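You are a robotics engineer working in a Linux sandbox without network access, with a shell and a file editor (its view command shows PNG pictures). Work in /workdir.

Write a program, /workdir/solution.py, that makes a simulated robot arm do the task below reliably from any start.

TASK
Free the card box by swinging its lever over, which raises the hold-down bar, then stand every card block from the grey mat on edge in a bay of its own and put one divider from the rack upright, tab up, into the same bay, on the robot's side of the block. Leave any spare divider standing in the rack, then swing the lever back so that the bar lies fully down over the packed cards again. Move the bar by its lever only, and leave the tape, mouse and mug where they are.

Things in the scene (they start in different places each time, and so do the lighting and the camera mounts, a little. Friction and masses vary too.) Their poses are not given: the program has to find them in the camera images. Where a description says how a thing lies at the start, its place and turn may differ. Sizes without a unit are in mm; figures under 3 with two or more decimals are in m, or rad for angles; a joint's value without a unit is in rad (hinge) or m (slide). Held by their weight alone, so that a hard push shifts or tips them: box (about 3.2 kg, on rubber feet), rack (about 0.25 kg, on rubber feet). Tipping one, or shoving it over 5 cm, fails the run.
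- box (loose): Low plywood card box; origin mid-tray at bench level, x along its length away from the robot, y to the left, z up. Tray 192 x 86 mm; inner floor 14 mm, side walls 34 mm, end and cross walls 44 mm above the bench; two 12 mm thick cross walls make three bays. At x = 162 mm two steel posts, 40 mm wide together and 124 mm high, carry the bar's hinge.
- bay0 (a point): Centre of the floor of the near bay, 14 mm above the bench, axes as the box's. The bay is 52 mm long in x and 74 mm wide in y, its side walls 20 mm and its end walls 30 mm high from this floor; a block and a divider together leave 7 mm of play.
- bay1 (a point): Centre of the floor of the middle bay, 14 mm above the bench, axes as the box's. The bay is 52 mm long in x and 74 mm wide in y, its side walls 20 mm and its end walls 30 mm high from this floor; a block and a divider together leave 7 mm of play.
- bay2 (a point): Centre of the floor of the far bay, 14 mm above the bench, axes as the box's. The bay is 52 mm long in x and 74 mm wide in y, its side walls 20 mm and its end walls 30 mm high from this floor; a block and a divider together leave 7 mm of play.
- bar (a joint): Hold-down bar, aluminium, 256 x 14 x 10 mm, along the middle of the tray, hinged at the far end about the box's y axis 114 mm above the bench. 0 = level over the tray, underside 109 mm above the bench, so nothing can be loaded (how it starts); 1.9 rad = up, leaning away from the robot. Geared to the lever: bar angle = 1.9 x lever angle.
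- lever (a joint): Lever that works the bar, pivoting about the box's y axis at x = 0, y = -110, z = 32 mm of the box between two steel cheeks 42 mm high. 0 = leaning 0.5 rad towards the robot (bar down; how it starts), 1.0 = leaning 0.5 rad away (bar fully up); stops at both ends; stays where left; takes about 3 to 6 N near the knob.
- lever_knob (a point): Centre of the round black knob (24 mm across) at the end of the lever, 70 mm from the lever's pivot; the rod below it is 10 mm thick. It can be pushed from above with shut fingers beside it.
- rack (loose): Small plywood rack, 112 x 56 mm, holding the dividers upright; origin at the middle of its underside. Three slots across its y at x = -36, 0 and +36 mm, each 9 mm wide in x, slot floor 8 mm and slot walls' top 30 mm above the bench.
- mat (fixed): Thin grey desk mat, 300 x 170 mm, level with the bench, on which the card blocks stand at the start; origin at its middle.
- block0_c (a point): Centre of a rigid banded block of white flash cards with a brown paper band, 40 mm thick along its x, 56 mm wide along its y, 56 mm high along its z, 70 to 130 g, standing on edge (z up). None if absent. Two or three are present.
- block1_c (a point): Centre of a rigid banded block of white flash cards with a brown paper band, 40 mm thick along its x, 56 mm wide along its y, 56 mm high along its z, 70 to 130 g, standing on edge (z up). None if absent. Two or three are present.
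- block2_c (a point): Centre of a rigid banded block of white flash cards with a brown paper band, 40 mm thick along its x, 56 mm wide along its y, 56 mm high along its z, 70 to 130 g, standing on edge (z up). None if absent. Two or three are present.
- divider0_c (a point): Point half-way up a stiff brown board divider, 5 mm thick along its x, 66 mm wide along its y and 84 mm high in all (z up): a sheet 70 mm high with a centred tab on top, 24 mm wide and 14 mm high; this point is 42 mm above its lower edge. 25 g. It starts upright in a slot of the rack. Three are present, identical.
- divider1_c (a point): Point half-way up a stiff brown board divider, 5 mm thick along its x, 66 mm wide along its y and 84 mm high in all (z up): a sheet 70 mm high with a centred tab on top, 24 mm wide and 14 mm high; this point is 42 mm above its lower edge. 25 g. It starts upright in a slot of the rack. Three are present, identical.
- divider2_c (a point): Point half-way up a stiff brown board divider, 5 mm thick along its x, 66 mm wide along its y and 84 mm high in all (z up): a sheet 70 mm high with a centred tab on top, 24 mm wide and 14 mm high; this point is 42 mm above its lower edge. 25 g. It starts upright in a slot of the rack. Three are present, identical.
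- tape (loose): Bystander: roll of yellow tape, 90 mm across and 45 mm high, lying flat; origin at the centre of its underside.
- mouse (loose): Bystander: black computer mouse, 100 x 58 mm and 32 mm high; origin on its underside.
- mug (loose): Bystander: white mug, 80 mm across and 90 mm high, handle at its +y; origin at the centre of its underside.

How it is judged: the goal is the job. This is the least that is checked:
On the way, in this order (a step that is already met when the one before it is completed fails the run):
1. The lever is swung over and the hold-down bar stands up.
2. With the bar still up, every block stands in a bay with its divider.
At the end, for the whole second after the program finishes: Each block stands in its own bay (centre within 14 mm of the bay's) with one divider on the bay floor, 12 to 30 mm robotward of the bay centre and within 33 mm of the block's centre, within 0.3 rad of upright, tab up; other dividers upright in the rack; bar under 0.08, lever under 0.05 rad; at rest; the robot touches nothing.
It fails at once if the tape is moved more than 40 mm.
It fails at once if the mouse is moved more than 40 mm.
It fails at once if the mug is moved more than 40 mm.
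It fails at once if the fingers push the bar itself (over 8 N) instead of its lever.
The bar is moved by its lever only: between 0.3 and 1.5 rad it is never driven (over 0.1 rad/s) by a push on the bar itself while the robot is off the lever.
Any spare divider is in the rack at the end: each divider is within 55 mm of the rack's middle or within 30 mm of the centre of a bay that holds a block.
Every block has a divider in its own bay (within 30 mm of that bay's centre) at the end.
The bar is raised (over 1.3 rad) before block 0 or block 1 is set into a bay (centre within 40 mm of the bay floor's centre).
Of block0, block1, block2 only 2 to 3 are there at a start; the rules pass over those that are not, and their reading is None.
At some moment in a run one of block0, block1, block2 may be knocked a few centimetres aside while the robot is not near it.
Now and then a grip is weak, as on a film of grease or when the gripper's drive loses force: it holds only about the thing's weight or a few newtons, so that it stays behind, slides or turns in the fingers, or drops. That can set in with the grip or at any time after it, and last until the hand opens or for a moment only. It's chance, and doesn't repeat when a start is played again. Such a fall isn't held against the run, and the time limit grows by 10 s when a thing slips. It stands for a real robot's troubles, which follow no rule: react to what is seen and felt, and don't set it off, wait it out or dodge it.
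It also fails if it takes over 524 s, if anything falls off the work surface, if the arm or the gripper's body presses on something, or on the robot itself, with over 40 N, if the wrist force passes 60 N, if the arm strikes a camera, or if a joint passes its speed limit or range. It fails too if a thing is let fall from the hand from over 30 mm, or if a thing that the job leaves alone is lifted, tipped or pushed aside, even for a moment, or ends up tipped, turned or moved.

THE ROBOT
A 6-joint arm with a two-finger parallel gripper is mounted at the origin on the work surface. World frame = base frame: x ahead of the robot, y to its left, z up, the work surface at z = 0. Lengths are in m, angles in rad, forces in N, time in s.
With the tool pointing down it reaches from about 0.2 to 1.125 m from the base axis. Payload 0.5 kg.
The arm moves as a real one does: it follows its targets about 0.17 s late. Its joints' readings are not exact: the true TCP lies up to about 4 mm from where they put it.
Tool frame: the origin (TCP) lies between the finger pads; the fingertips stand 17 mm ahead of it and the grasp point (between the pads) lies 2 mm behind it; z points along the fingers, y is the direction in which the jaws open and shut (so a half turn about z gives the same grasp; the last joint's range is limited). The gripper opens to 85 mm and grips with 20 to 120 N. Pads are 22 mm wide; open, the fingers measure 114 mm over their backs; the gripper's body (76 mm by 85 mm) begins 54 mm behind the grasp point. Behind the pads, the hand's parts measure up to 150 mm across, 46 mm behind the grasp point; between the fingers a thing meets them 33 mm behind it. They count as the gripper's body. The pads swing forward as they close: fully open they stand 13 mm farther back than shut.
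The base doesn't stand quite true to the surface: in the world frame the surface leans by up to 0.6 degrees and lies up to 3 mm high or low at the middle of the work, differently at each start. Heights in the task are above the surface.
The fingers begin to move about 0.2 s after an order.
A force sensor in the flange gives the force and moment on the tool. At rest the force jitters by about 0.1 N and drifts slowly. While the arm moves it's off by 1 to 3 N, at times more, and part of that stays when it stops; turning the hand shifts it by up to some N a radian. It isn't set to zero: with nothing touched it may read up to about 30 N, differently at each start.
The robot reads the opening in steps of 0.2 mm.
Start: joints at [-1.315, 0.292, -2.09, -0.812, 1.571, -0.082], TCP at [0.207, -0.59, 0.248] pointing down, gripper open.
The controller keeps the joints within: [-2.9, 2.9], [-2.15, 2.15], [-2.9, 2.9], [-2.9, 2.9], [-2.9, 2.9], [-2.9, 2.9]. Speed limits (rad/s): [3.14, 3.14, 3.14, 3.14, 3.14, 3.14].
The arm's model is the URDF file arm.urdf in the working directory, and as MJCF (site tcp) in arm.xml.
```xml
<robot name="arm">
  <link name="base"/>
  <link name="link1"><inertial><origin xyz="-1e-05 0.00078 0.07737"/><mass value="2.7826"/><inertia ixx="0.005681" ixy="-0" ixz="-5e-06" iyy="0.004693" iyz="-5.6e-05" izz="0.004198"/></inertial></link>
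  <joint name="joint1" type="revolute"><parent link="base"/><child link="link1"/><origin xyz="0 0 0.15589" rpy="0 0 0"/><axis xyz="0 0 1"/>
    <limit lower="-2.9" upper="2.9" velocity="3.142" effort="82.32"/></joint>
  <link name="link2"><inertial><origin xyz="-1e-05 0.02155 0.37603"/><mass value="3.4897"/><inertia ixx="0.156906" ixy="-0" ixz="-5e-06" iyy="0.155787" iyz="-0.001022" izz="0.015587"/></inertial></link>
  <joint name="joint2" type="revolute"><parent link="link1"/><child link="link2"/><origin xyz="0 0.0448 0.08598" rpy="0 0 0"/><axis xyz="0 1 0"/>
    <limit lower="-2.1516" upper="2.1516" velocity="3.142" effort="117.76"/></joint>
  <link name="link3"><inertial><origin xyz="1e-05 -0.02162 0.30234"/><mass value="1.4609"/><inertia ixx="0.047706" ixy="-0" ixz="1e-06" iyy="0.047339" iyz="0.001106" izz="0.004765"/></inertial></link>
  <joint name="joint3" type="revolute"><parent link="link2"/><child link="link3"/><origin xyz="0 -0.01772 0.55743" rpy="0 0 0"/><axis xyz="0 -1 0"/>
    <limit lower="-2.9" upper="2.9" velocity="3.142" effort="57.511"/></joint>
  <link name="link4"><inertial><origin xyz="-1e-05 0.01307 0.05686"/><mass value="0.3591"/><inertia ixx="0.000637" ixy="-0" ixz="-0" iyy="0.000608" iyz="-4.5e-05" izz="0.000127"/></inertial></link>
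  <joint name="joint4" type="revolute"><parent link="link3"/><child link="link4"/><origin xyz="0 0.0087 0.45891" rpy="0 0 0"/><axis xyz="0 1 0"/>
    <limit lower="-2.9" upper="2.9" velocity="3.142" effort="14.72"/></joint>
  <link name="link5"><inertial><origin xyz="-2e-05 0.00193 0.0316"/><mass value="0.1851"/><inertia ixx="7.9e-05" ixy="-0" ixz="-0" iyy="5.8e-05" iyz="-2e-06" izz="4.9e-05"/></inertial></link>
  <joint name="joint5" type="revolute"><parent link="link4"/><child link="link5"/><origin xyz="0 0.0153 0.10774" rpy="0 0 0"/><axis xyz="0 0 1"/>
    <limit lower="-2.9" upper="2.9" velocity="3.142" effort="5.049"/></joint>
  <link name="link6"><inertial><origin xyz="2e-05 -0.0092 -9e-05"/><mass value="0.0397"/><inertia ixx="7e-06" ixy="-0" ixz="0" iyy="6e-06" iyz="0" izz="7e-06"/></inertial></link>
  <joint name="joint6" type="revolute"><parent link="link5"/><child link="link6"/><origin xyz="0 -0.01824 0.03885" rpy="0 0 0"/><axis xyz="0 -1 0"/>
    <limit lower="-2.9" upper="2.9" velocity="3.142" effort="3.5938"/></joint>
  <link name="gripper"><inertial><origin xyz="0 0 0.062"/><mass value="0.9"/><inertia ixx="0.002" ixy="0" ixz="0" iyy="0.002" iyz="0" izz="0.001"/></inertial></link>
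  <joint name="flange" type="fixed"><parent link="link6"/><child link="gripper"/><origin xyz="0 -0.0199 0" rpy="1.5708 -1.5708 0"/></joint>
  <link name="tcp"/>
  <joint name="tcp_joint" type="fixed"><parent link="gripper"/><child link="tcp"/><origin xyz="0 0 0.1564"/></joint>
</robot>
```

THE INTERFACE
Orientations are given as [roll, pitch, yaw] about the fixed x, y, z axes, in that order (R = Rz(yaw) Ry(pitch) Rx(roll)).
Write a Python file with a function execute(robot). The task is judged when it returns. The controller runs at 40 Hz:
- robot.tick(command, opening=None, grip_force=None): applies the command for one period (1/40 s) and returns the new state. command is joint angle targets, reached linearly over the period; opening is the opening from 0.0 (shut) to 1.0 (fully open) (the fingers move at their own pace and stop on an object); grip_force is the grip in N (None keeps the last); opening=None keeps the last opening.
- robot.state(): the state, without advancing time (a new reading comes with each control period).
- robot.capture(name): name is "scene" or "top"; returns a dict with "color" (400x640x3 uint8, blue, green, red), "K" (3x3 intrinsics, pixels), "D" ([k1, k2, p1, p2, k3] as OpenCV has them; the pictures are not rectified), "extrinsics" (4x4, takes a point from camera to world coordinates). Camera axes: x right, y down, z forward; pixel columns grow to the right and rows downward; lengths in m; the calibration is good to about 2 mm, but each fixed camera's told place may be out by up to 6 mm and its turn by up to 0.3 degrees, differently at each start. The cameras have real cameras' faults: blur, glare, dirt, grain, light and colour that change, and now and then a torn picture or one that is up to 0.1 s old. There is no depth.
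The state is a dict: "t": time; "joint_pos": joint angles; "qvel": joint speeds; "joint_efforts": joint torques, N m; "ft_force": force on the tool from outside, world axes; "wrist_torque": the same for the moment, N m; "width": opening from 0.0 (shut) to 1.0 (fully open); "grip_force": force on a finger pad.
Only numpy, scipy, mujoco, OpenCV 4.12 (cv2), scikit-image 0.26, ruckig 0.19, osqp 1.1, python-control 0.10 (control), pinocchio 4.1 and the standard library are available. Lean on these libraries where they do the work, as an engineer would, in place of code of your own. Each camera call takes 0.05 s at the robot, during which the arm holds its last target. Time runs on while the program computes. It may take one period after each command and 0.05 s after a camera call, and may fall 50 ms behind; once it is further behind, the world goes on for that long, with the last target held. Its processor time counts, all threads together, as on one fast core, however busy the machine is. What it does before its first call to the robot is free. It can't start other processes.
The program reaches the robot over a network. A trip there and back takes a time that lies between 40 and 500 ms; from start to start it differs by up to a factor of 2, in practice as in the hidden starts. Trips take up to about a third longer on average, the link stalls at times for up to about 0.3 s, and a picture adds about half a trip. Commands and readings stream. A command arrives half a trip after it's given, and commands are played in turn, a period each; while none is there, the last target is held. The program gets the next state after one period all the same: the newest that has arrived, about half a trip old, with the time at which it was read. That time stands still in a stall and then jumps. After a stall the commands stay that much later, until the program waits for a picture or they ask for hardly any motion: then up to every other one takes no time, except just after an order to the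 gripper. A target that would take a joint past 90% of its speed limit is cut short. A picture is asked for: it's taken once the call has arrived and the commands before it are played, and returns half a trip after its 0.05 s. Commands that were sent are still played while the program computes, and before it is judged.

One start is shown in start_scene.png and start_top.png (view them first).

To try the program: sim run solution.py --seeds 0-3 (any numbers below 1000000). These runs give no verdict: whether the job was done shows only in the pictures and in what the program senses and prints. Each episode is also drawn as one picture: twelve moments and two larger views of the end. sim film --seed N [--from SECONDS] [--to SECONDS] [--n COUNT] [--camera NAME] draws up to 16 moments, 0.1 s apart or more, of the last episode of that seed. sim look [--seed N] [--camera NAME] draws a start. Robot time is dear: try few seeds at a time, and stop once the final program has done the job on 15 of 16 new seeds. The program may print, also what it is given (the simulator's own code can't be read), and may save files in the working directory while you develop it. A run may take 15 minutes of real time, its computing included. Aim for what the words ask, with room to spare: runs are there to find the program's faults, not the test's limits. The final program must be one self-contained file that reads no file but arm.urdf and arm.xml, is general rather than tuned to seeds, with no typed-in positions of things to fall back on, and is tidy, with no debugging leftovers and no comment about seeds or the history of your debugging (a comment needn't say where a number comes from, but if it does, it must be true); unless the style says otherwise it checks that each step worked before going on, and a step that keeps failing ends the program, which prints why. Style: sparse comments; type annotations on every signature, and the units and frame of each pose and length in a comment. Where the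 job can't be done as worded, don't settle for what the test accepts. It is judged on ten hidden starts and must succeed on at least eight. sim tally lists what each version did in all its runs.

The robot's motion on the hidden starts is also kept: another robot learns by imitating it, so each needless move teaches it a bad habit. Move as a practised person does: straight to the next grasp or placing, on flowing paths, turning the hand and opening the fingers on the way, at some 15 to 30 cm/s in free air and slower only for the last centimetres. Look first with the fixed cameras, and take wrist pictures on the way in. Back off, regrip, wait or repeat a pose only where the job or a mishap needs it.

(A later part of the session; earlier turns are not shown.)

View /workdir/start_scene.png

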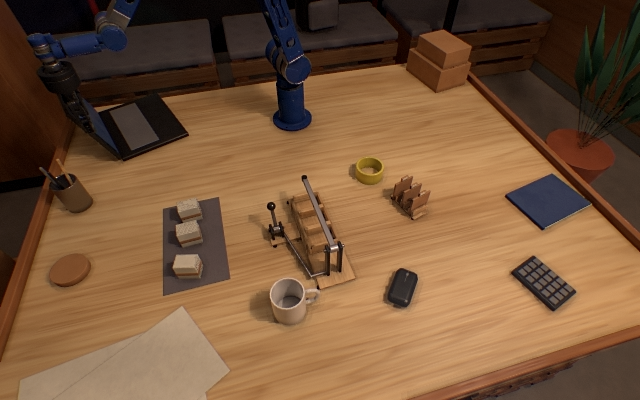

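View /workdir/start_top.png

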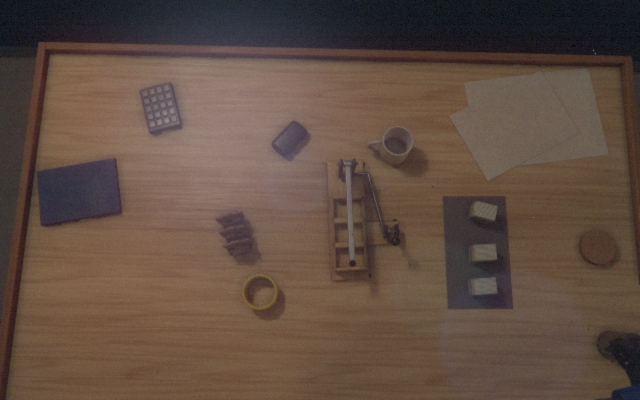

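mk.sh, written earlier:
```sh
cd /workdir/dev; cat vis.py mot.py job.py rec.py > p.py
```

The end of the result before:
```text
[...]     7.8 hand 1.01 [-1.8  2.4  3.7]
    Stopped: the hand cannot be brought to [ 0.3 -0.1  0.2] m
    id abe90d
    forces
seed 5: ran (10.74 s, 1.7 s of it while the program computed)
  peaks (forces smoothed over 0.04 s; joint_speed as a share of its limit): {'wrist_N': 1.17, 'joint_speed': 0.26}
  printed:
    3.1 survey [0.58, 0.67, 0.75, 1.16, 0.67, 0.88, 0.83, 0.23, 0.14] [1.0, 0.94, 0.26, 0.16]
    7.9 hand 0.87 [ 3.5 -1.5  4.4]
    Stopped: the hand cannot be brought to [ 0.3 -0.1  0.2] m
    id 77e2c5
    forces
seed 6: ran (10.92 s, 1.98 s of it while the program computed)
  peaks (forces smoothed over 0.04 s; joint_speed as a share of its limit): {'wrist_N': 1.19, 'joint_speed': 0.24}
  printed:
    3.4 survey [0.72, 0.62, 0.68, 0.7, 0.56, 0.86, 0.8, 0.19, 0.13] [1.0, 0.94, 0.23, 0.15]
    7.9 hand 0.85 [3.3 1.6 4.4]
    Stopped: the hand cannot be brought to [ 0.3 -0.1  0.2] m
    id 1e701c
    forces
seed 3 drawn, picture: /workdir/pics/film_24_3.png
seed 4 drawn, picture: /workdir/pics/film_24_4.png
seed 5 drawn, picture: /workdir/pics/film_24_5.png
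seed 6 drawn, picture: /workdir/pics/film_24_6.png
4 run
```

```bash
cd /workdir/dev; sed -i 's/        turn = self.nearest(self.box)$/        turn = self.nearest(self.box).copy()/' job.py; sh mk.sh; cat > t13.py <<'E'
from pl import *
from p import *
np.set_printoptions(precision=1,suppress=True,linewidth=200)
acc=0;acc2=0
for h in 'd3c90a 80a266 64f0b4 abe90d 77e2c5 1e701c'.split():
    T,C,D=pickle.load(open(f'dev/data/r_{h}.pkl','rb'))
    first=[View(c,f) for (k,n,c),f in zip(C[:2],D['cams'])]
    L=D['looks'][0]; H=L['hand']
    V=[View(C[2+k][2],D['cams'][k]).since(first[k]) for k in (0,1)]
    P=hand_parts(.06); f=fit(V,P,H,(.004,)*3+(0,)*3,draws=3000)
    out=[(f.frame-H)[:3,3]*1e3]
    for sel in ([0],[4,7]):
        Q=[replace(p,weight=p.weight*(i in sel)) for i,p in enumerate(P)]
        out.append((fit(V[:1],Q,f.frame,(0,.002,.004,0,0,0)).frame-H)[:3,3]*1e3)
    print(h,*out,'bench',D['W'][:3,3]*1e3)
    e=V[0].eye-H[:3,3]; fr=pose(f.frame[:3,3],np.arctan2(e[1],e[0]))
    z,y=np.meshgrid(np.arange(220,-70,-.3)*MM,np.arange(-55,55,.3)*MM,indexing='ij')
    acc=acc+V[0].sample(V[0].project(apply(fr,np.stack([0*y,y,z],-1))))
    x,y=np.meshgrid(np.arange(120,-170,-.3)*MM,np.arange(55,-55,-.3)*MM,indexing='ij')
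    acc2=acc2+V[1].sample(V[1].project(apply(f.frame,np.stack([x,y,0*x+.1564],-1)[:len(z),:z.shape[1]])))
    ref=(V[0],fr,f.frame)
im=np.clip((np.hstack([acc,acc2])/6+1.4)*140,0,255).astype(np.uint8)
v,fr,F=ref
pts=outline(placed(P,F),v.eye,[])[0].reshape(-1,3); a=local(fr,pts); e=local(fr,v.eye); q=a+(e-a)*(a[:,:1]/(a[:,:1]-e[0]))
for _,y,z in q*1e3: cv2.circle(im,(int((y+55)/.3),int((220-z)/.3)),2,(0,0,255),-1)
cv2.circle(im,(acc.shape[1]+int(55/.3),int(120/.3)),int(37.5/.3),(0,0,255))
cv2.imwrite('/tmp/m.png',im)
E
python t13.py
```

View /tmp/m.png

```text
d3c90a [0.1 1.9 1.3] [ 0.1  1.1 -0.1] [0.1 1.9 2.8] bench [-0.4 -1.9 -3.9]
80a266 [0.3 2.4 0.5] [ 0.3  2.6 -0.2] [0.3 2.5 3.3] bench [-2.5 -2.1 -6. ]
64f0b4 [-0.2  0.7  4.3] [-0.2  0.6  3.2] [-0.2  0.6  6.7] bench [ 0.   0.  -3.2]
abe90d [-1.8  2.4  3.7] [-1.8  2.2  3.6] [-1.8  2.5  5.1] bench [0.  0.  2.9]
77e2c5 [ 3.5 -1.5  4.4] [ 3.5 -0.8  2.8] [ 3.5 -1.4  6.7] bench [ 0. -0.  0.]
1e701c [3.3 1.6 4.4] [3.3 1.5 4.2] [3.3 1.6 5.8] bench [0.  0.  3.2]
```

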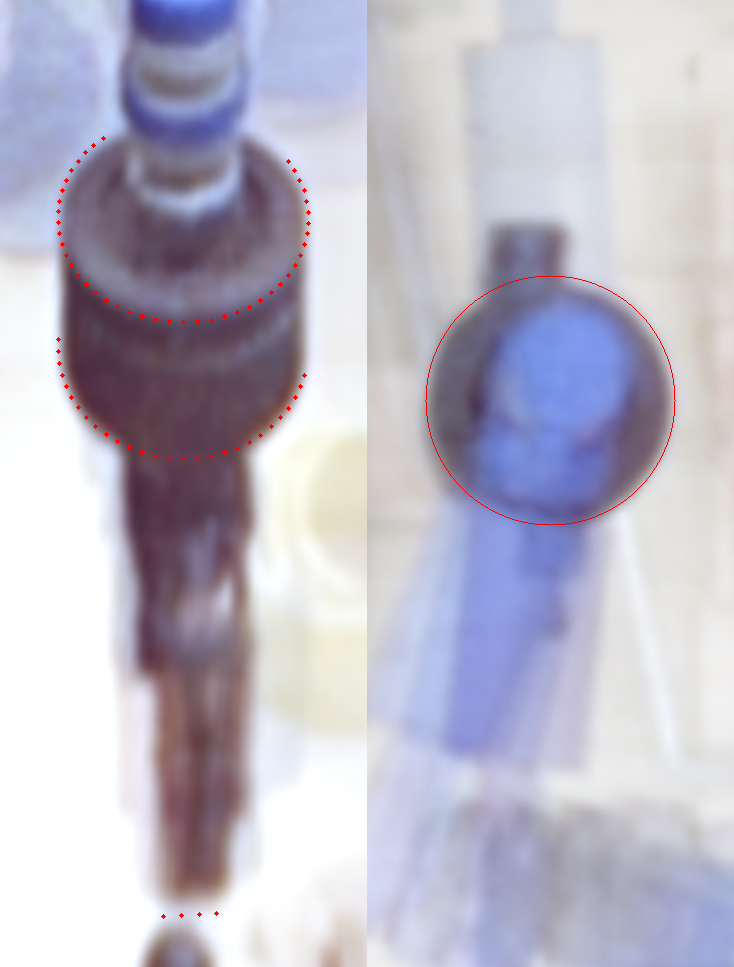

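```bash
cd /workdir/dev; python - <<'E'
from ed import F
f=F('vis.py')
f.between("        self.log = np.log(colour","        steps = np","""        colour = colour / (np.median(colour[::8, ::8], axis=(0, 1)) + 1).astype(np.float32) + 0.25
        self.log = np.log(colour)
        self.relative = colour / cv2.GaussianBlur(colour, (0, 0), 6)
""")
f.between("        energy = np.inf","        self.response =","""
        def steepness(image: Array) -> Array:
            profile = view.sample(across, image).mean(1)
            rise = cv2.resize(profile[:, 2:] - profile[:, :-2], None, fx=4, fy=1, interpolation=cv2.INTER_CUBIC)
            return np.einsum("ijk,ijk->ij", rise, rise)

        energy = steepness(view.relative)
        if view.change is not None:
            energy = np.minimum(energy, 1.5 * cv2.dilate(steepness(view.change), np.ones((1, 9), np.uint8)))
""")
f.sub("colours are kept as logarithms, which cancels the exposure","colours are kept relative to the exposure")
f.save()
E
sh mk.sh; python t13.py;  OMP_NUM_THREADS=1 python t10.py | grep survey
```

```text
d3c90a [0.1 1.6 0.8] [0.1 1.3 0.4] [0.1 1.6 2.2] bench [-0.4 -1.9 -3.9]
80a266 [1.  2.3 0.8] [1.  2.6 0.1] [1.  2.4 3. ] bench [-2.5 -2.1 -6. ]
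64f0b4 [0.2 0.6 4.6] [0.2 0.5 3.5] [0.2 0.5 6.6] bench [ 0.   0.  -3.2]
abe90d [-1.1  2.3  4.4] [-1.1  2.2  4.2] [-1.1  2.3  4.8] bench [0.  0.  2.9]
77e2c5 [ 2.2 -0.9  3. ] [ 2.2 -0.7  1.7] [ 2.2 -0.8  5.3] bench [ 0. -0.  0.]
1e701c [2.3 2.1 3.6] [2.3 1.4 3.1] [2.3 2.1 4.1] bench [0.  0.  3.2]
survey [0.55, 0.55, 0.62, 1.18, 0.62, 1.01, 0.87, 0.74, 0.07] [1.0, 0.86, 0.74, 0.07]
survey [0.56, 0.53, 0.85, 0.98, 0.88, 0.99, 0.94, 0.82, 0.47] [1.0, 0.96, 0.74, 0.28]
survey [0.65, 0.57, 0.95, 1.16, 0.57, 0.95, 0.95, 0.84, 0.27] [1.0, 0.99, 0.86, 0.21]
survey [0.53, 0.79, 0.54, 0.86, 0.5, 0.95, 0.87, 0.73, 0.3] [1.0, 0.91, 0.77, 0.31]
survey [0.79, 0.71, 0.83, 1.16, 0.86, 0.87, 0.83, 0.76] [1.0, 0.97, 0.86]
survey [0.51, 0.68, 0.65, 1.03, 0.57, 0.77, 0.75, 0.2, 0.12] [1.0, 0.98, 0.26, 0.16]
survey [0.67, 0.62, 0.59, 0.6, 0.51, 0.81, 0.75, 0.16, 0.11] [1.0, 0.93, 0.2, 0.13]
survey [0.58, 0.69, 0.87, 1.07, 0.56, 0.97, 0.93, 0.93, 0.34] [1.0, 0.95, 0.94, 0.33]
survey [0.48, 0.66, 0.72, 0.74, 0.49, 0.77, 0.61, 0.11, 0.04] [1.0, 0.78, 0.15, 0.05]
survey [0.54, 0.53, 0.94, 1.06, 0.43, 0.84, 0.83, 0.21, 0.17] [1.0, 0.99, 0.25, 0.21]
survey [0.71, 0.61, 1.02, 1.21, 0.74, 1.05, 1.01, 0.24, 0.12] [1.0, 0.88, 0.23, 0.12]
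survey [0.78, 0.56, 0.86, 0.98, 0.65, 0.88, 0.87, 0.6, 0.1] [1.0, 0.98, 0.68, 0.12]
survey [0.46, 0.73, 0.88, 1.13, 0.45, 0.95, 0.86, 0.85, 0.25] [1.0, 0.95, 0.91, 0.26]
survey [0.65, 0.56, 0.72, 0.78, 0.52, 0.88, 0.88, 0.27, 0.18] [1.0, 1.0, 0.27, 0.14]
survey [0.36, 0.66, 0.72, 1.03, 0.25, 1.04, 0.94, 0.13, 0.12] [1.0, 0.91, 0.12, 0.1]
survey [0.62, 0.68, 0.84, 1.13, 0.52, 1.17, 0.92, 0.27, 0.23] [1.0, 0.78, 0.23, 0.18]
```

```bash
cd /workdir/dev; sed -i 's/(back - 17, back + 4), weight=2.0)/(back - 16, back + 4))/' vis.py; cat > x1.py <<'E'

_sw=Job.swing
def _swing(self,t):
    _sw(self,t); arm=self.arm
    if t==0: return
    h=self.nearest(shifted(self.box@pose((-.032,0,0)),z=44+17))
    arm.move(self.route(shifted(h,z=60),0.0)+[Way(shifted(h,z=6),.08)]); arm.hold(.9); felt=arm.feeler()
    arm.move([Way(shifted(h,z=-7),.004)],lambda:felt()[2]>3); log('TIP',local(h,arm.log[-1].hand[:3,3])*1e3)
    self.exit=[Way(shifted(h,z=40))]
Job.swing=_swing
E
sh mk.sh; cat p.py x1.py > x.py; cd ..; sim run dev/x.py --seeds 3-6
```

```text
seed 3: ran (101.27 s, 1.87 s of it while the program computed)
  peaks (forces smoothed over 0.04 s; joint_speed as a share of its limit): {'wrist_N': 30.06, 'joint_speed': 0.53}
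  printed:
    3.3 survey [0.53, 0.79, 0.54, 0.86, 0.5, 0.95, 0.87, 0.73, 0.3] [1.0, 0.91, 0.77, 0.31]
    7.8 hand 0.84 [0.1 0.6 3.1]
    16.6 TIP [-0.2  0.   0.1]
    19.4 bar 0.43 0.995
    19.4 track 0.62 23 1.1
    19.4 track 0.58 19 0.5
    19.4 track 0.61 26 0.5
    21.4 grip block 39.2 22
    24.6   held block 14.6 23 [0.  1.  0.9] 0.003
    24.6   held block 16.5 23 [0.  1.  0.6] 0.011
    27.7   lower [-7.8 -0.9  4.1] [-2.5 -1.   1.2]
    31.4 bar 0.41 0.996
    31.4 track 0.71 26 0.6
    31.4 track 0.6 24 0.4
    33.4 grip block 39.2 21
    36.8   held block 15.4 24 [-0.   1.3  0.7] 0.007
    36.8   held block 17.1 25 [-0.   0.5  0.5] 0.033
    39.7   lower [-7.7 -0.8  4.6] [-2.6 -1.   1.3]
    43.4 bar 0.44 0.996
    43.4 track 0.6 26 0.1
    45.4 grip block 39.2 23
    48.8   held block 17.6 25 [-0.   0.9  1.1] 0.007
    48.8   held block 20.4 25 [0.  0.2 1.3] 0.041
    51.8   lower [-7.2 -0.4  5.8] [-2.6  0.2  1.3]
    57.6 grip divider 4.4 26
    61.2   held divider 18.8 20 [ 0.  -1.9 -0.5] -0.001
    61.2   held divider 20.4 20 [ 0.  -1.9 -0.3] -0.001
    61.2   rack 0.53 [ 0. -0.  0.]
    65.1   deeper
    66.5   lower [-1.7  1.2  3.8] [ 0.3 -0.1  1.2]
    70.6 grip divider 4.4 26
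    74.3   held divider 18.6 20 [-0.  -1.   0.9] -0.002
    74.3   held divider 20.1 20 [-0.  -0.7  1. ] -0.009
    74.3   rack 0.49 [0.  0.3 0. ]
    78.3   deeper
    78.5   lower [-2.2  1.5  3.6] [ 0.3 -0.   1.1]
    82.5 grip divider 4.4 24
    85.9   held divider 24.8 20 [-0.  -1.  -0.2] -0.001
    85.9   held divider 26.5 20 [-0.  -1.  -0.1] -0.0
    85.9   rack 0.45 [0.2 0.7 0. ]
    89.8   deeper
    89.8   lower [-0.6  1.7  3.9] [ 0.1 -0.   1.1]
    99.3 bar 0.5 -0.004
    id 64f0b4
    forces 10s:9 11s:10 17s:31 28s:9 34s:8 40s:23 45s:15 52s:22 67s:14
seed 4: ran (102.6 s, 2.11 s of it while the program computed)
  peaks (forces smoothed over 0.04 s; joint_speed as a share of its limit): {'wrist_N': 57.18, 'joint_speed': 0.58}
  printed:
    3.4 survey [0.79, 0.71, 0.83, 1.16, 0.86, 0.87, 0.83, 0.76] [1.0, 0.97, 0.86]
    8.0 hand 0.88 [-1.7  2.5  3.6]
    15.3 TIP [0.1 0.4 5.4]
    18.4 bar 0.6 1.001
    18.4 track 0.75 26 0.5
    18.4 track 0.48 26 1.2
    18.4 track 0.54 22 1.4
    20.4 grip block 39.4 21
    24.2   held block 14.1 20 [-0.  -0.8  0.8] -0.005
    24.2   held block 16.3 22 [ 0.  -0.3  0.2] -0.027
    27.9   deeper
    28.3   lower [-4.3 -0.4  5.3] [-0.5  0.2  2. ]
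    32.2 bar 0.67 1.001
    32.2 track 0.59 26 0.5
    32.2 track 0.56 25 0.1
    34.2 grip block 39.4 21
    38.2   held block 17.9 24 [-0.   0.1  1.2] -0.002
    38.2   held block 20.0 24 [-0.   0.2  1.3] -0.005
    41.2   lower [-5.4  1.4  7.8] [-0.5  0.4  2.7]
    45.3 bar 0.69 0.999
    45.3 track 0.52 25 0.3
    47.4 grip block 39.4 20
    51.2   held block 24.1 27 [ 0.  -0.4  2.1] 0.001
    51.2   held block 26.4 26 [ 0.  -0.5  2.3] 0.004
    54.3   lower [-3.3  0.1  4.4] [-0.8  0.2  2.3]
    59.8 grip divider 4.4 25
    63.0   held divider 24.4 19 [-0.  -2.4  2.6] 0.001
    63.0   held divider 27.3 19 [ 0.  -2.4  3.4] 0.003
    63.0   rack 0.81 [-1.9  1.   0. ]
    67.2   deeper
    68.9   lower [-0.6  0.5  3.6] [0.5 0.2 0.1]
    72.9 grip divider 4.4 25
    76.2   held divider 21.0 19 [-0.   1.2  3.1] -0.0
    76.2   held divider 25.4 21 [-0.   2.3  3.9] -0.063
    76.2   rack 0.72 [-2.8  1.2  0. ]
    80.3   lower [-2.3  1.4  4.1] [ 0.3 -0.   0.1]
    84.1 grip divider 4.4 25
    87.2   held divider 31.2 19 [0.  0.7 2.8] 0.0
    87.2   held divider 36.7 21 [-0.   0.6  3.7] -0.003
    87.2   rack 0.81 [-2.7  1.6  0. ]
    91.0   lower [-2.6  0.7  4.6] [ 0.1 -0.1  0.2]
    100.6 bar 1.36 -0.03
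    id abe90d
    forces 10s:10 15s:22 28s:9 41s:15 55s:8 69s:67 70s:11 72s:8 81s:52 92s:52 99s:8
seed 5: ran (78.24 s, 2.38 s of it while the program computed)
  peaks (forces smoothed over 0.04 s; joint_speed as a share of its limit): {'wrist_N': 28.4, 'joint_speed': 0.62}
  printed:
    3.7 survey [0.51, 0.68, 0.65, 1.03, 0.57, 0.77, 0.75, 0.2, 0.12] [1.0, 0.98, 0.26, 0.16]
    8.5 hand 0.84 [ 3.8 -1.2  3. ]
    16.8 TIP [-0.3  0.1  2.2]
    20.2 bar 0.26 1.001
    20.2 track 0.47 23 0.3
    20.2 track 0.61 25 0.6
    22.2 grip block 39.2 24
    26.1   held block 11.5 25 [ 0.  -0.4  0.4] 0.002
    26.1   held block 12.8 25 [-0.  -0.5  0.3] 0.003
    29.1   lower [-3.1  0.6  4.8] [-0.4  0.8  2.9]
    33.3 bar 0.24 1.002
    33.3 track 0.49 22 1.1
    35.3 grip block 39.2 23
    39.4   held block 14.5 25 [-0.  -0.4  0.9] 0.004
    39.4   held block 16.1 25 [-0.  -0.8  1.3] 0.024
    42.5   lower [-3.8 -0.4  5.7] [-0.5  0.8  3.4]
    47.7 grip divider 4.4 25
    50.7   held divider 20.4 20 [0.  0.2 1.1] 0.005
    50.7   held divider 21.8 20 [ 0.  -0.1  1.6] 0.01
    50.7   rack 0.32 [-3.5  0.2  0. ]
    54.5   deeper
    56.2   lower [-1.6 -1.4  3.9] [ 0.4 -0.1  0.5]
    59.8 grip divider 4.4 25
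    62.9   held divider 22.8 19 [-0.   2.6  2.6] 0.004
    62.9   held divider 26.0 21 [-0.   1.9  3.8] 0.022
    62.9   rack 0.4 [-4.1 -0.5  0. ]
    66.7   lower [-2.1 -1.1  5.9] [ 0.4 -0.2  1. ]
    76.3 bar 0.6 -0.005
    id 77e2c5
    forces 11s:9 17s:28 29s:11 35s:9 43s:12 56s:21 61s:9 75s:10
seed 6: ran (78.8 s, 2.14 s of it while the program computed)
  peaks (forces smoothed over 0.04 s; joint_speed as a share of its limit): {'wrist_N': 38.07, 'joint_speed': 0.56}
  printed:
    3.5 survey [0.67, 0.62, 0.59, 0.6, 0.51, 0.81, 0.75, 0.16, 0.11] [1.0, 0.93, 0.2, 0.13]
    8.0 hand 0.74 [3.4 1.9 3.6]
    15.8 TIP [-0.   0.1  4. ]
    18.8 bar 0.39 1.001
    18.8 track 0.64 26 1.0
    18.8 track 0.48 26 0.6
    21.1 grip block 39.4 21
    24.9   held block 11.7 24 [0.  1.2 1.1] 0.002
    24.9   held block 12.8 24 [0.  0.5 1.3] 0.022
    27.6   lower [-2.2 -0.4  6.7] [-1.7 -0.2  5.7]
    31.8 bar 0.36 1.001
    31.8 track 0.53 25 0.7
    33.8 grip block 39.4 21
    37.6   held block 13.9 24 [-0.  -0.1 -0.6] 0.007
    37.6   held block 16.0 25 [ 0.  -0.3 -1. ] 0.028
    40.6   lower [-2.1  0.3  4.6] [-0.8  0.1  3.4]
    46.5 grip divider 4.4 24
    50.2   held divider 16.7 20 [-0.  -2.   1.9] 0.0
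    50.2   held divider 18.4 20 [ 0.  -2.3  2.4] 0.004
    50.2   rack 0.32 [-4.2 -2.3  0. ]
    54.2   deeper
    55.9   lower [-1.6 -1.3  3.9] [0.1 0.2 0.2]
    60.0 grip divider 4.4 25
    63.7   held divider 27.6 21 [-0.  -1.1  2.1] 0.0
    63.7   held divider 29.6 21 [ 0.  -1.1  2.3] 0.001
    63.7   rack 0.36 [-5.2 -2.3  0. ]
    67.5   lower [-2.   0.2  5.3] [0.3 0.  1. ]
    77.0 bar 1.2 0.004
    id 1e701c
    forces 10s:9 16s:25 22s:10 28s:39 41s:21 56s:16 68s:11 75s:9
seed 3 drawn, picture: /workdir/pics/film_28_3.png
seed 4 drawn, picture: /workdir/pics/film_28_4.png
seed 5 drawn, picture: /workdir/pics/film_28_5.png
seed 6 drawn, picture: /workdir/pics/film_28_6.png
4 run
```

```bash
cd /workdir/dev; cat > t14.py <<'E'
from pl import *
from p import *
np.set_printoptions(precision=1,suppress=True,linewidth=200)
for h in '64f0b4 abe90d 77e2c5 1e701c'.split():
    T,C,D=pickle.load(open(f'dev/data/r_{h}.pkl','rb'))
    first=[View(c,f) for (k,n,c),f in zip(C[:2],D['cams'])]
    class R:
        def state(s): return T[0][2]
    a=Arm(R()); a.bench=D['W']
    print(h)
    for L in D['looks']:
        H=a.forward(T[C[L['i']][0]][2]['joint_pos'])
        V=[View(C[L['i']+k][2],D['cams'][k]).since(first[k]) for k in range(len(L['names']))]
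        P=hand_parts(L['gap']); out=[]
        for sel in ([0],[4,7]):
            Q=[replace(p,weight=p.weight*(i in sel)) for i,p in enumerate(P)]
            f=fit(V[:1],Q,H,(0,.002,.003,0,0,0)); out+=[(f.frame-H)[1:3,3]*1e3,round(f.quality,1)]
        if len(V)>1: out.append((fit(V,P,H,(.004,)*3+(0,)*3,draws=3000).frame-H)[:3,3]*1e3)
        print('  ',L.get('thing',''),H[:3,3]*1e3,*out)
E
python t14.py; python pl.py abe90d 63 72
```

View /tmp/pl.png

```text
64f0b4
    [ 518.9 -114.3  168. ] [-0.2 -0.3] 1.1 [-0.   1.9] 0.4 [ 0.  -0.  -0.1]
    [531.  232.1 126.4] [-1.5 -3.9] 0.8 [-2.4 -0.9] 0.9
   block [612.8  -1.7 136.9] [ 0.6 -0.5] 1.0 [-1.6  0. ] 0.1
    [435.2 246.2 127.4] [-0.8 -2.4] 1.1 [-0.4 -0.8] 1.0
   block [548.8  -3.9 136.9] [ 0.8 -0.6] 0.9 [0.  1.2] 1.0
    [346.1 245.1 127.5] [-1.1 -3.3] 1.1 [-0.8 -0.7] 1.4
   block [484.7  -5.7 136.9] [ 0.4 -1.2] 1.1 [-0.6  1.3] 0.5
    [ 628.1 -311.7  161.9] [ 1.9 -1.3] 1.0 [0. 0.] 0.0
   divider [592.4  -2.9 164.2] [ 0.4 -0.5] 0.9 [-1.  0.] 0.8
   divider [528.4  -4.6 164.1] [-0.1 -0.4] 1.0 [-1.   0.5] 1.1
   divider [464.6  -6.9 164.8] [-1.2 -3.1] 0.9 [-2.4 -1. ] 1.0
    [ 585.9 -112.7  165. ] [ 1.7 -0.6] 1.2 [ 0.  -0.5] 0.3 [0.4 1.1 0.1]
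    [ 518.6 -114.8  164.7] [-1.1 -3.5] 1.1 [ 0.  -2.2] 0.2
abe90d
    [489.8 -98.3 168.5] [0.3 0.2] 0.8 [0. 0.] 0.6 [ 0.1 -0.1  0.2]
    [491.8 376.9 126.9] [-0.1 -5.8] 0.9 [-0.4 -4.3] 0.8
   block [606.1  -8.4 188.1] [ 1.  -4.1] 0.9 [-0.6 -6.5] 0.2
    [580.1 397.8 126.8] [ 0.4 -5.3] 1.0 [ 0.2 -2.3] 0.9
   block [543.1   2.2 137.3] [ 1.1 -2. ] 0.9 [-0.1 -0.6] -0.1
    [400.6 407.5 126.9] [ 0.5 -4.1] 0.9 [-0.9 -4.1] 0.8
   block [479.7  13.1 137. ] [ 1.6 -2.9] 0.9 [-0. -0.] -0.1
    [ 541.1 -221.4  162. ] [ 2.3 -2.1] 1.0 [ 0.  -0.1] 0.2
   divider [587.8  -5.5 193.9] [-0.2 -2.9] 0.8 [0. 0.] 0.0
   divider [524.9   5.  164.4] [-0.4 -2. ] 0.9 [0.  0.5] 0.1
   divider [461.5  15.6 165. ] [-1.3 -3. ] 0.9 [ 0. -0.] 0.2
    [ 557.7 -112.   165. ] [ 0.5 -3.5] 0.9 [-0.2 -1.9] 0.3 [-1.2  0.4 -4.6]
    [ 491.2 -100.9  164.7] [-0.9 -4.7] 0.8 [-0.4 -4.2] 0.4
77e2c5
    [472.3 -33.7 167.9] [ 0.6 -0.7] 0.8 [0.1 1.9] 0.5 [ 0.1 -0.2  0.1]
    [ 556.8 -300.6  127.1] [ 2.4 -1.2] 0.9 [1.4 0. ] 0.6
   block [511.5  74.1 137.1] [-0.2 -0.9] 0.9 [-0.8  1.4] 0.9
    [ 639.6 -302.6  127. ] [3.1 0.6] 0.9 [0. 0.] 0.0
   block [448.   79.5 137.6] [-0.1  1. ] 0.9 [1.7 2.8] 0.3
    [570.3 203.7 161.9] [-0.8 -1. ] 0.8 [0.2 1.3] 0.3
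   divider [493.2  75.9 164.1] [ 1.4 -0.5] 0.9 [-0.4  0.9] 0.7
   divider [429.3  81.4 164.1] [ 1.8 -0.6] 1.0 [0.8 1.4] 0.8
    [535.3 -38.3 164.9] [ 1.4 -1.4] 0.9 [0.  0.3] 0.3 [-0.7  0.9 -1.8]
    [468.2 -33.6 164.8] [ 1.1 -3.3] 0.8 [-0.  0.] 0.5
1e701c
    [ 508.4 -104.4  168.6] [-0.3  0.2] 0.7 [0. 0.] 0.4 [ 0.6 -0.1  0.7]
    [ 360.6 -356.7  126. ] [ 0.4 -6.3] 0.5 [ 1.  -5.7] 1.2
   block [543.6   1.8 136.9] [-1.4 -1.1] 0.6 [0.  1.3] 0.0
    [ 513.  -400.6  127. ] [ 0.1 -4. ] 0.8 [-0.  -2.8] 1.2
   block [480.3   4.8 138.7] [-0.3 -0.7] 0.8 [0. 1.] 0.0
    [616.6 361.7 161.9] [-2.9  0.3] 0.8 [-1.7  2.3] 0.8
   divider [524.2   3.3 164.3] [-0.5  0.5] 0.6 [-0.  -0.1] -0.0
   divider [461.2   6.1 164.1] [ 0.6 -1.2] 0.6 [0.  1.2] 0.1
    [ 572.  -109.6  164.9] [2.8 1.4] 0.8 [0.  1.5] 0.2 [-1.6  1.9  0.7]
    [ 504.7 -106.2  164.7] [-1.  -2.8] 0.7 [-0.  -1.4] 0.3
```

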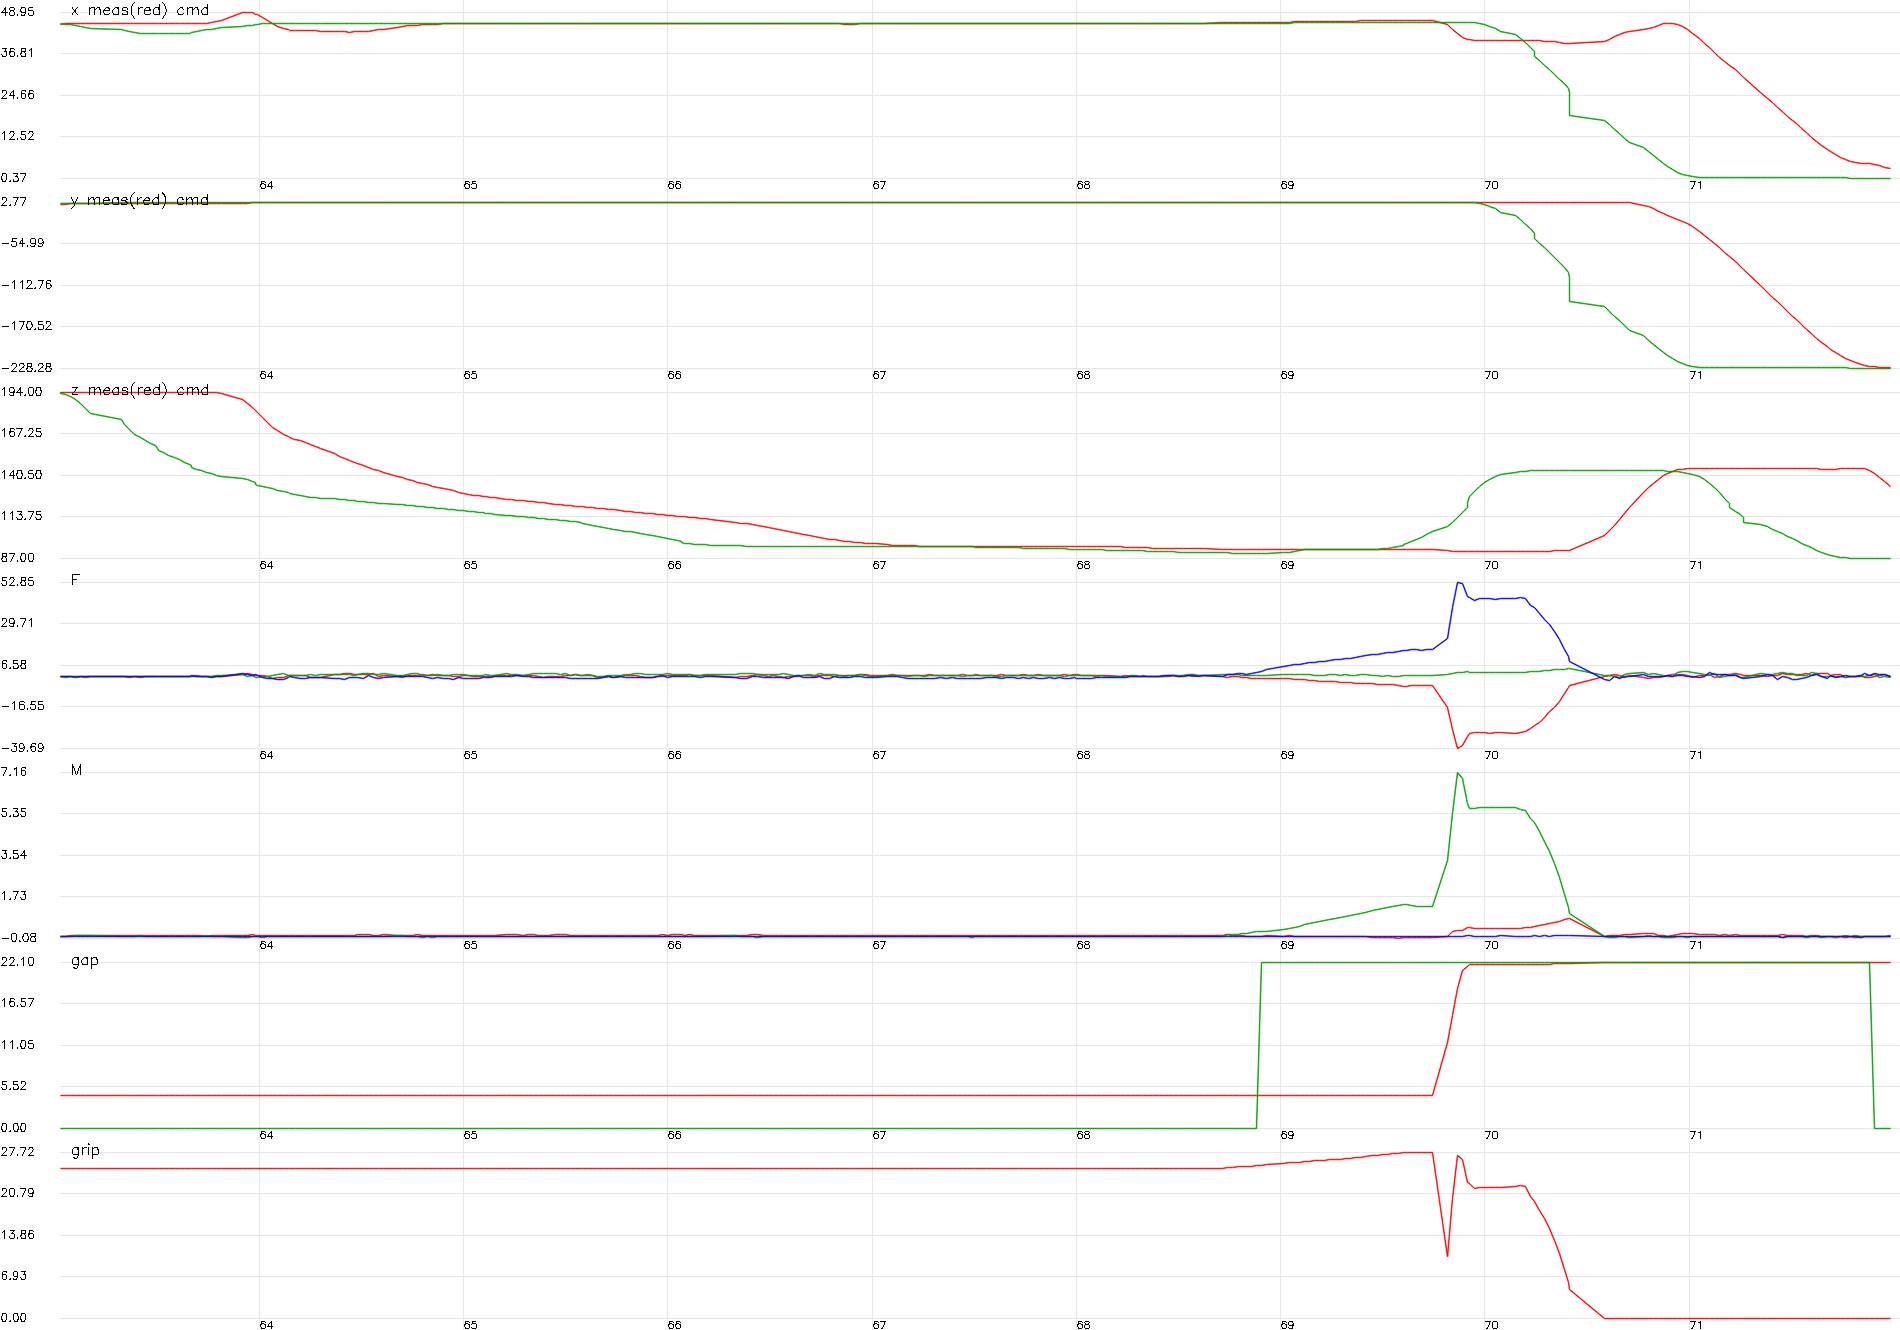

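```bash
cd /workdir/dev; cat > x1.py <<'E'

def _run(self):
    arm=self.arm
    g=self.above_knob(); P=hand_parts(.06); Q=[replace(p,weight=p.weight*(i==0)) for i,p in enumerate(P)]
    for d in (None,(0,-150,0),(0,100,40),(-100,0,0),(0,0,80),(80,-40,0)):
        if d: arm.move([Way(pose(np.array(d)*MM)@g)]); arm.hold(.2)
        arm.move([Way(g,gap=.06)]); arm.hold(.35); S=[]
        for n in ('scene','scene','top'): S.append((View(self.robot.capture(n),self.first[n].frame).since(self.first[n]),arm.forward(self.robot.state()['joint_pos'])))
        print(d,*[((fit([v],Q,g,(0,.003,.004,0,0,0)).frame-g)[1:3,3]*1e3,(h-g)[:3,3]*1e3) for v,h in S[:2]],(fit([s[0] for s in S[1:]],P,g,(.004,)*3+(0,)*3,draws=3000).frame-g)[:3,3]*1e3)
        arm.tick()
Job.run=_run
E
cat p.py x1.py > x.py; cd ..; cp dev/data/r_abe90d.pkl dev/data/keep.pkl; sim run dev/x.py --seeds 4 | sed 's/array//g'; mv dev/data/keep.pkl dev/data/r_abe90d.pkl
```

```text
seed 4: ran (34.09 s, 1.72 s of it while the program computed)
  peaks (forces smoothed over 0.04 s; joint_speed as a share of its limit): {'wrist_N': 1.29, 'joint_speed': 0.26}
  printed:
    3.2 survey [0.79, 0.71, 0.83, 1.16, 0.86, 0.87, 0.83, 0.76] [1.0, 0.97, 0.86]
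    None (([1.9, 5. ]), ([-0.4, -0.3,  0.2])) (([2.7, 1. ]), ([-0. ,  0. , -0.1])) [-1.3  2.4 -0.1]
    (0, -150, 0) (([2.1, 0.5]), ([ 0. , -0.2,  0. ])) (([2.8, 1.3]), ([0., 0., 0.])) [-2.4  2.9 -0.8]
    (0, 100, 40) (([3.1, 1.9]), ([0.1, 0.1, 0.1])) (([2.7, 1.2]), ([-0., -0., -0.])) [-1.2  2.4  0.6]
    (-100, 0, 0) (([2.6, 1.9]), ([-0.1, -0.1,  0. ])) (([2.7, 1.2]), ([ 0., -0.,  0.])) [-2.3  2.8 -0.9]
    (0, 0, 80) (([2.6, 2.6]), ([ 0.2, -0.1,  0.4])) (([2.7, 1.2]), ([ 0. ,  0.1, -0. ])) [-1.2  2.5  0.5]
    (80, -40, 0) (([1.8, 0.3]), ([ 0.2,  0. , -0. ])) (([2.8, 1.3]), ([0. , 0.1, 0. ])) [-2.3  2.9 -0.6]
    id abe90d
    forces
seed 4 drawn, picture: /workdir/pics/film_29_4.png
1 run
```

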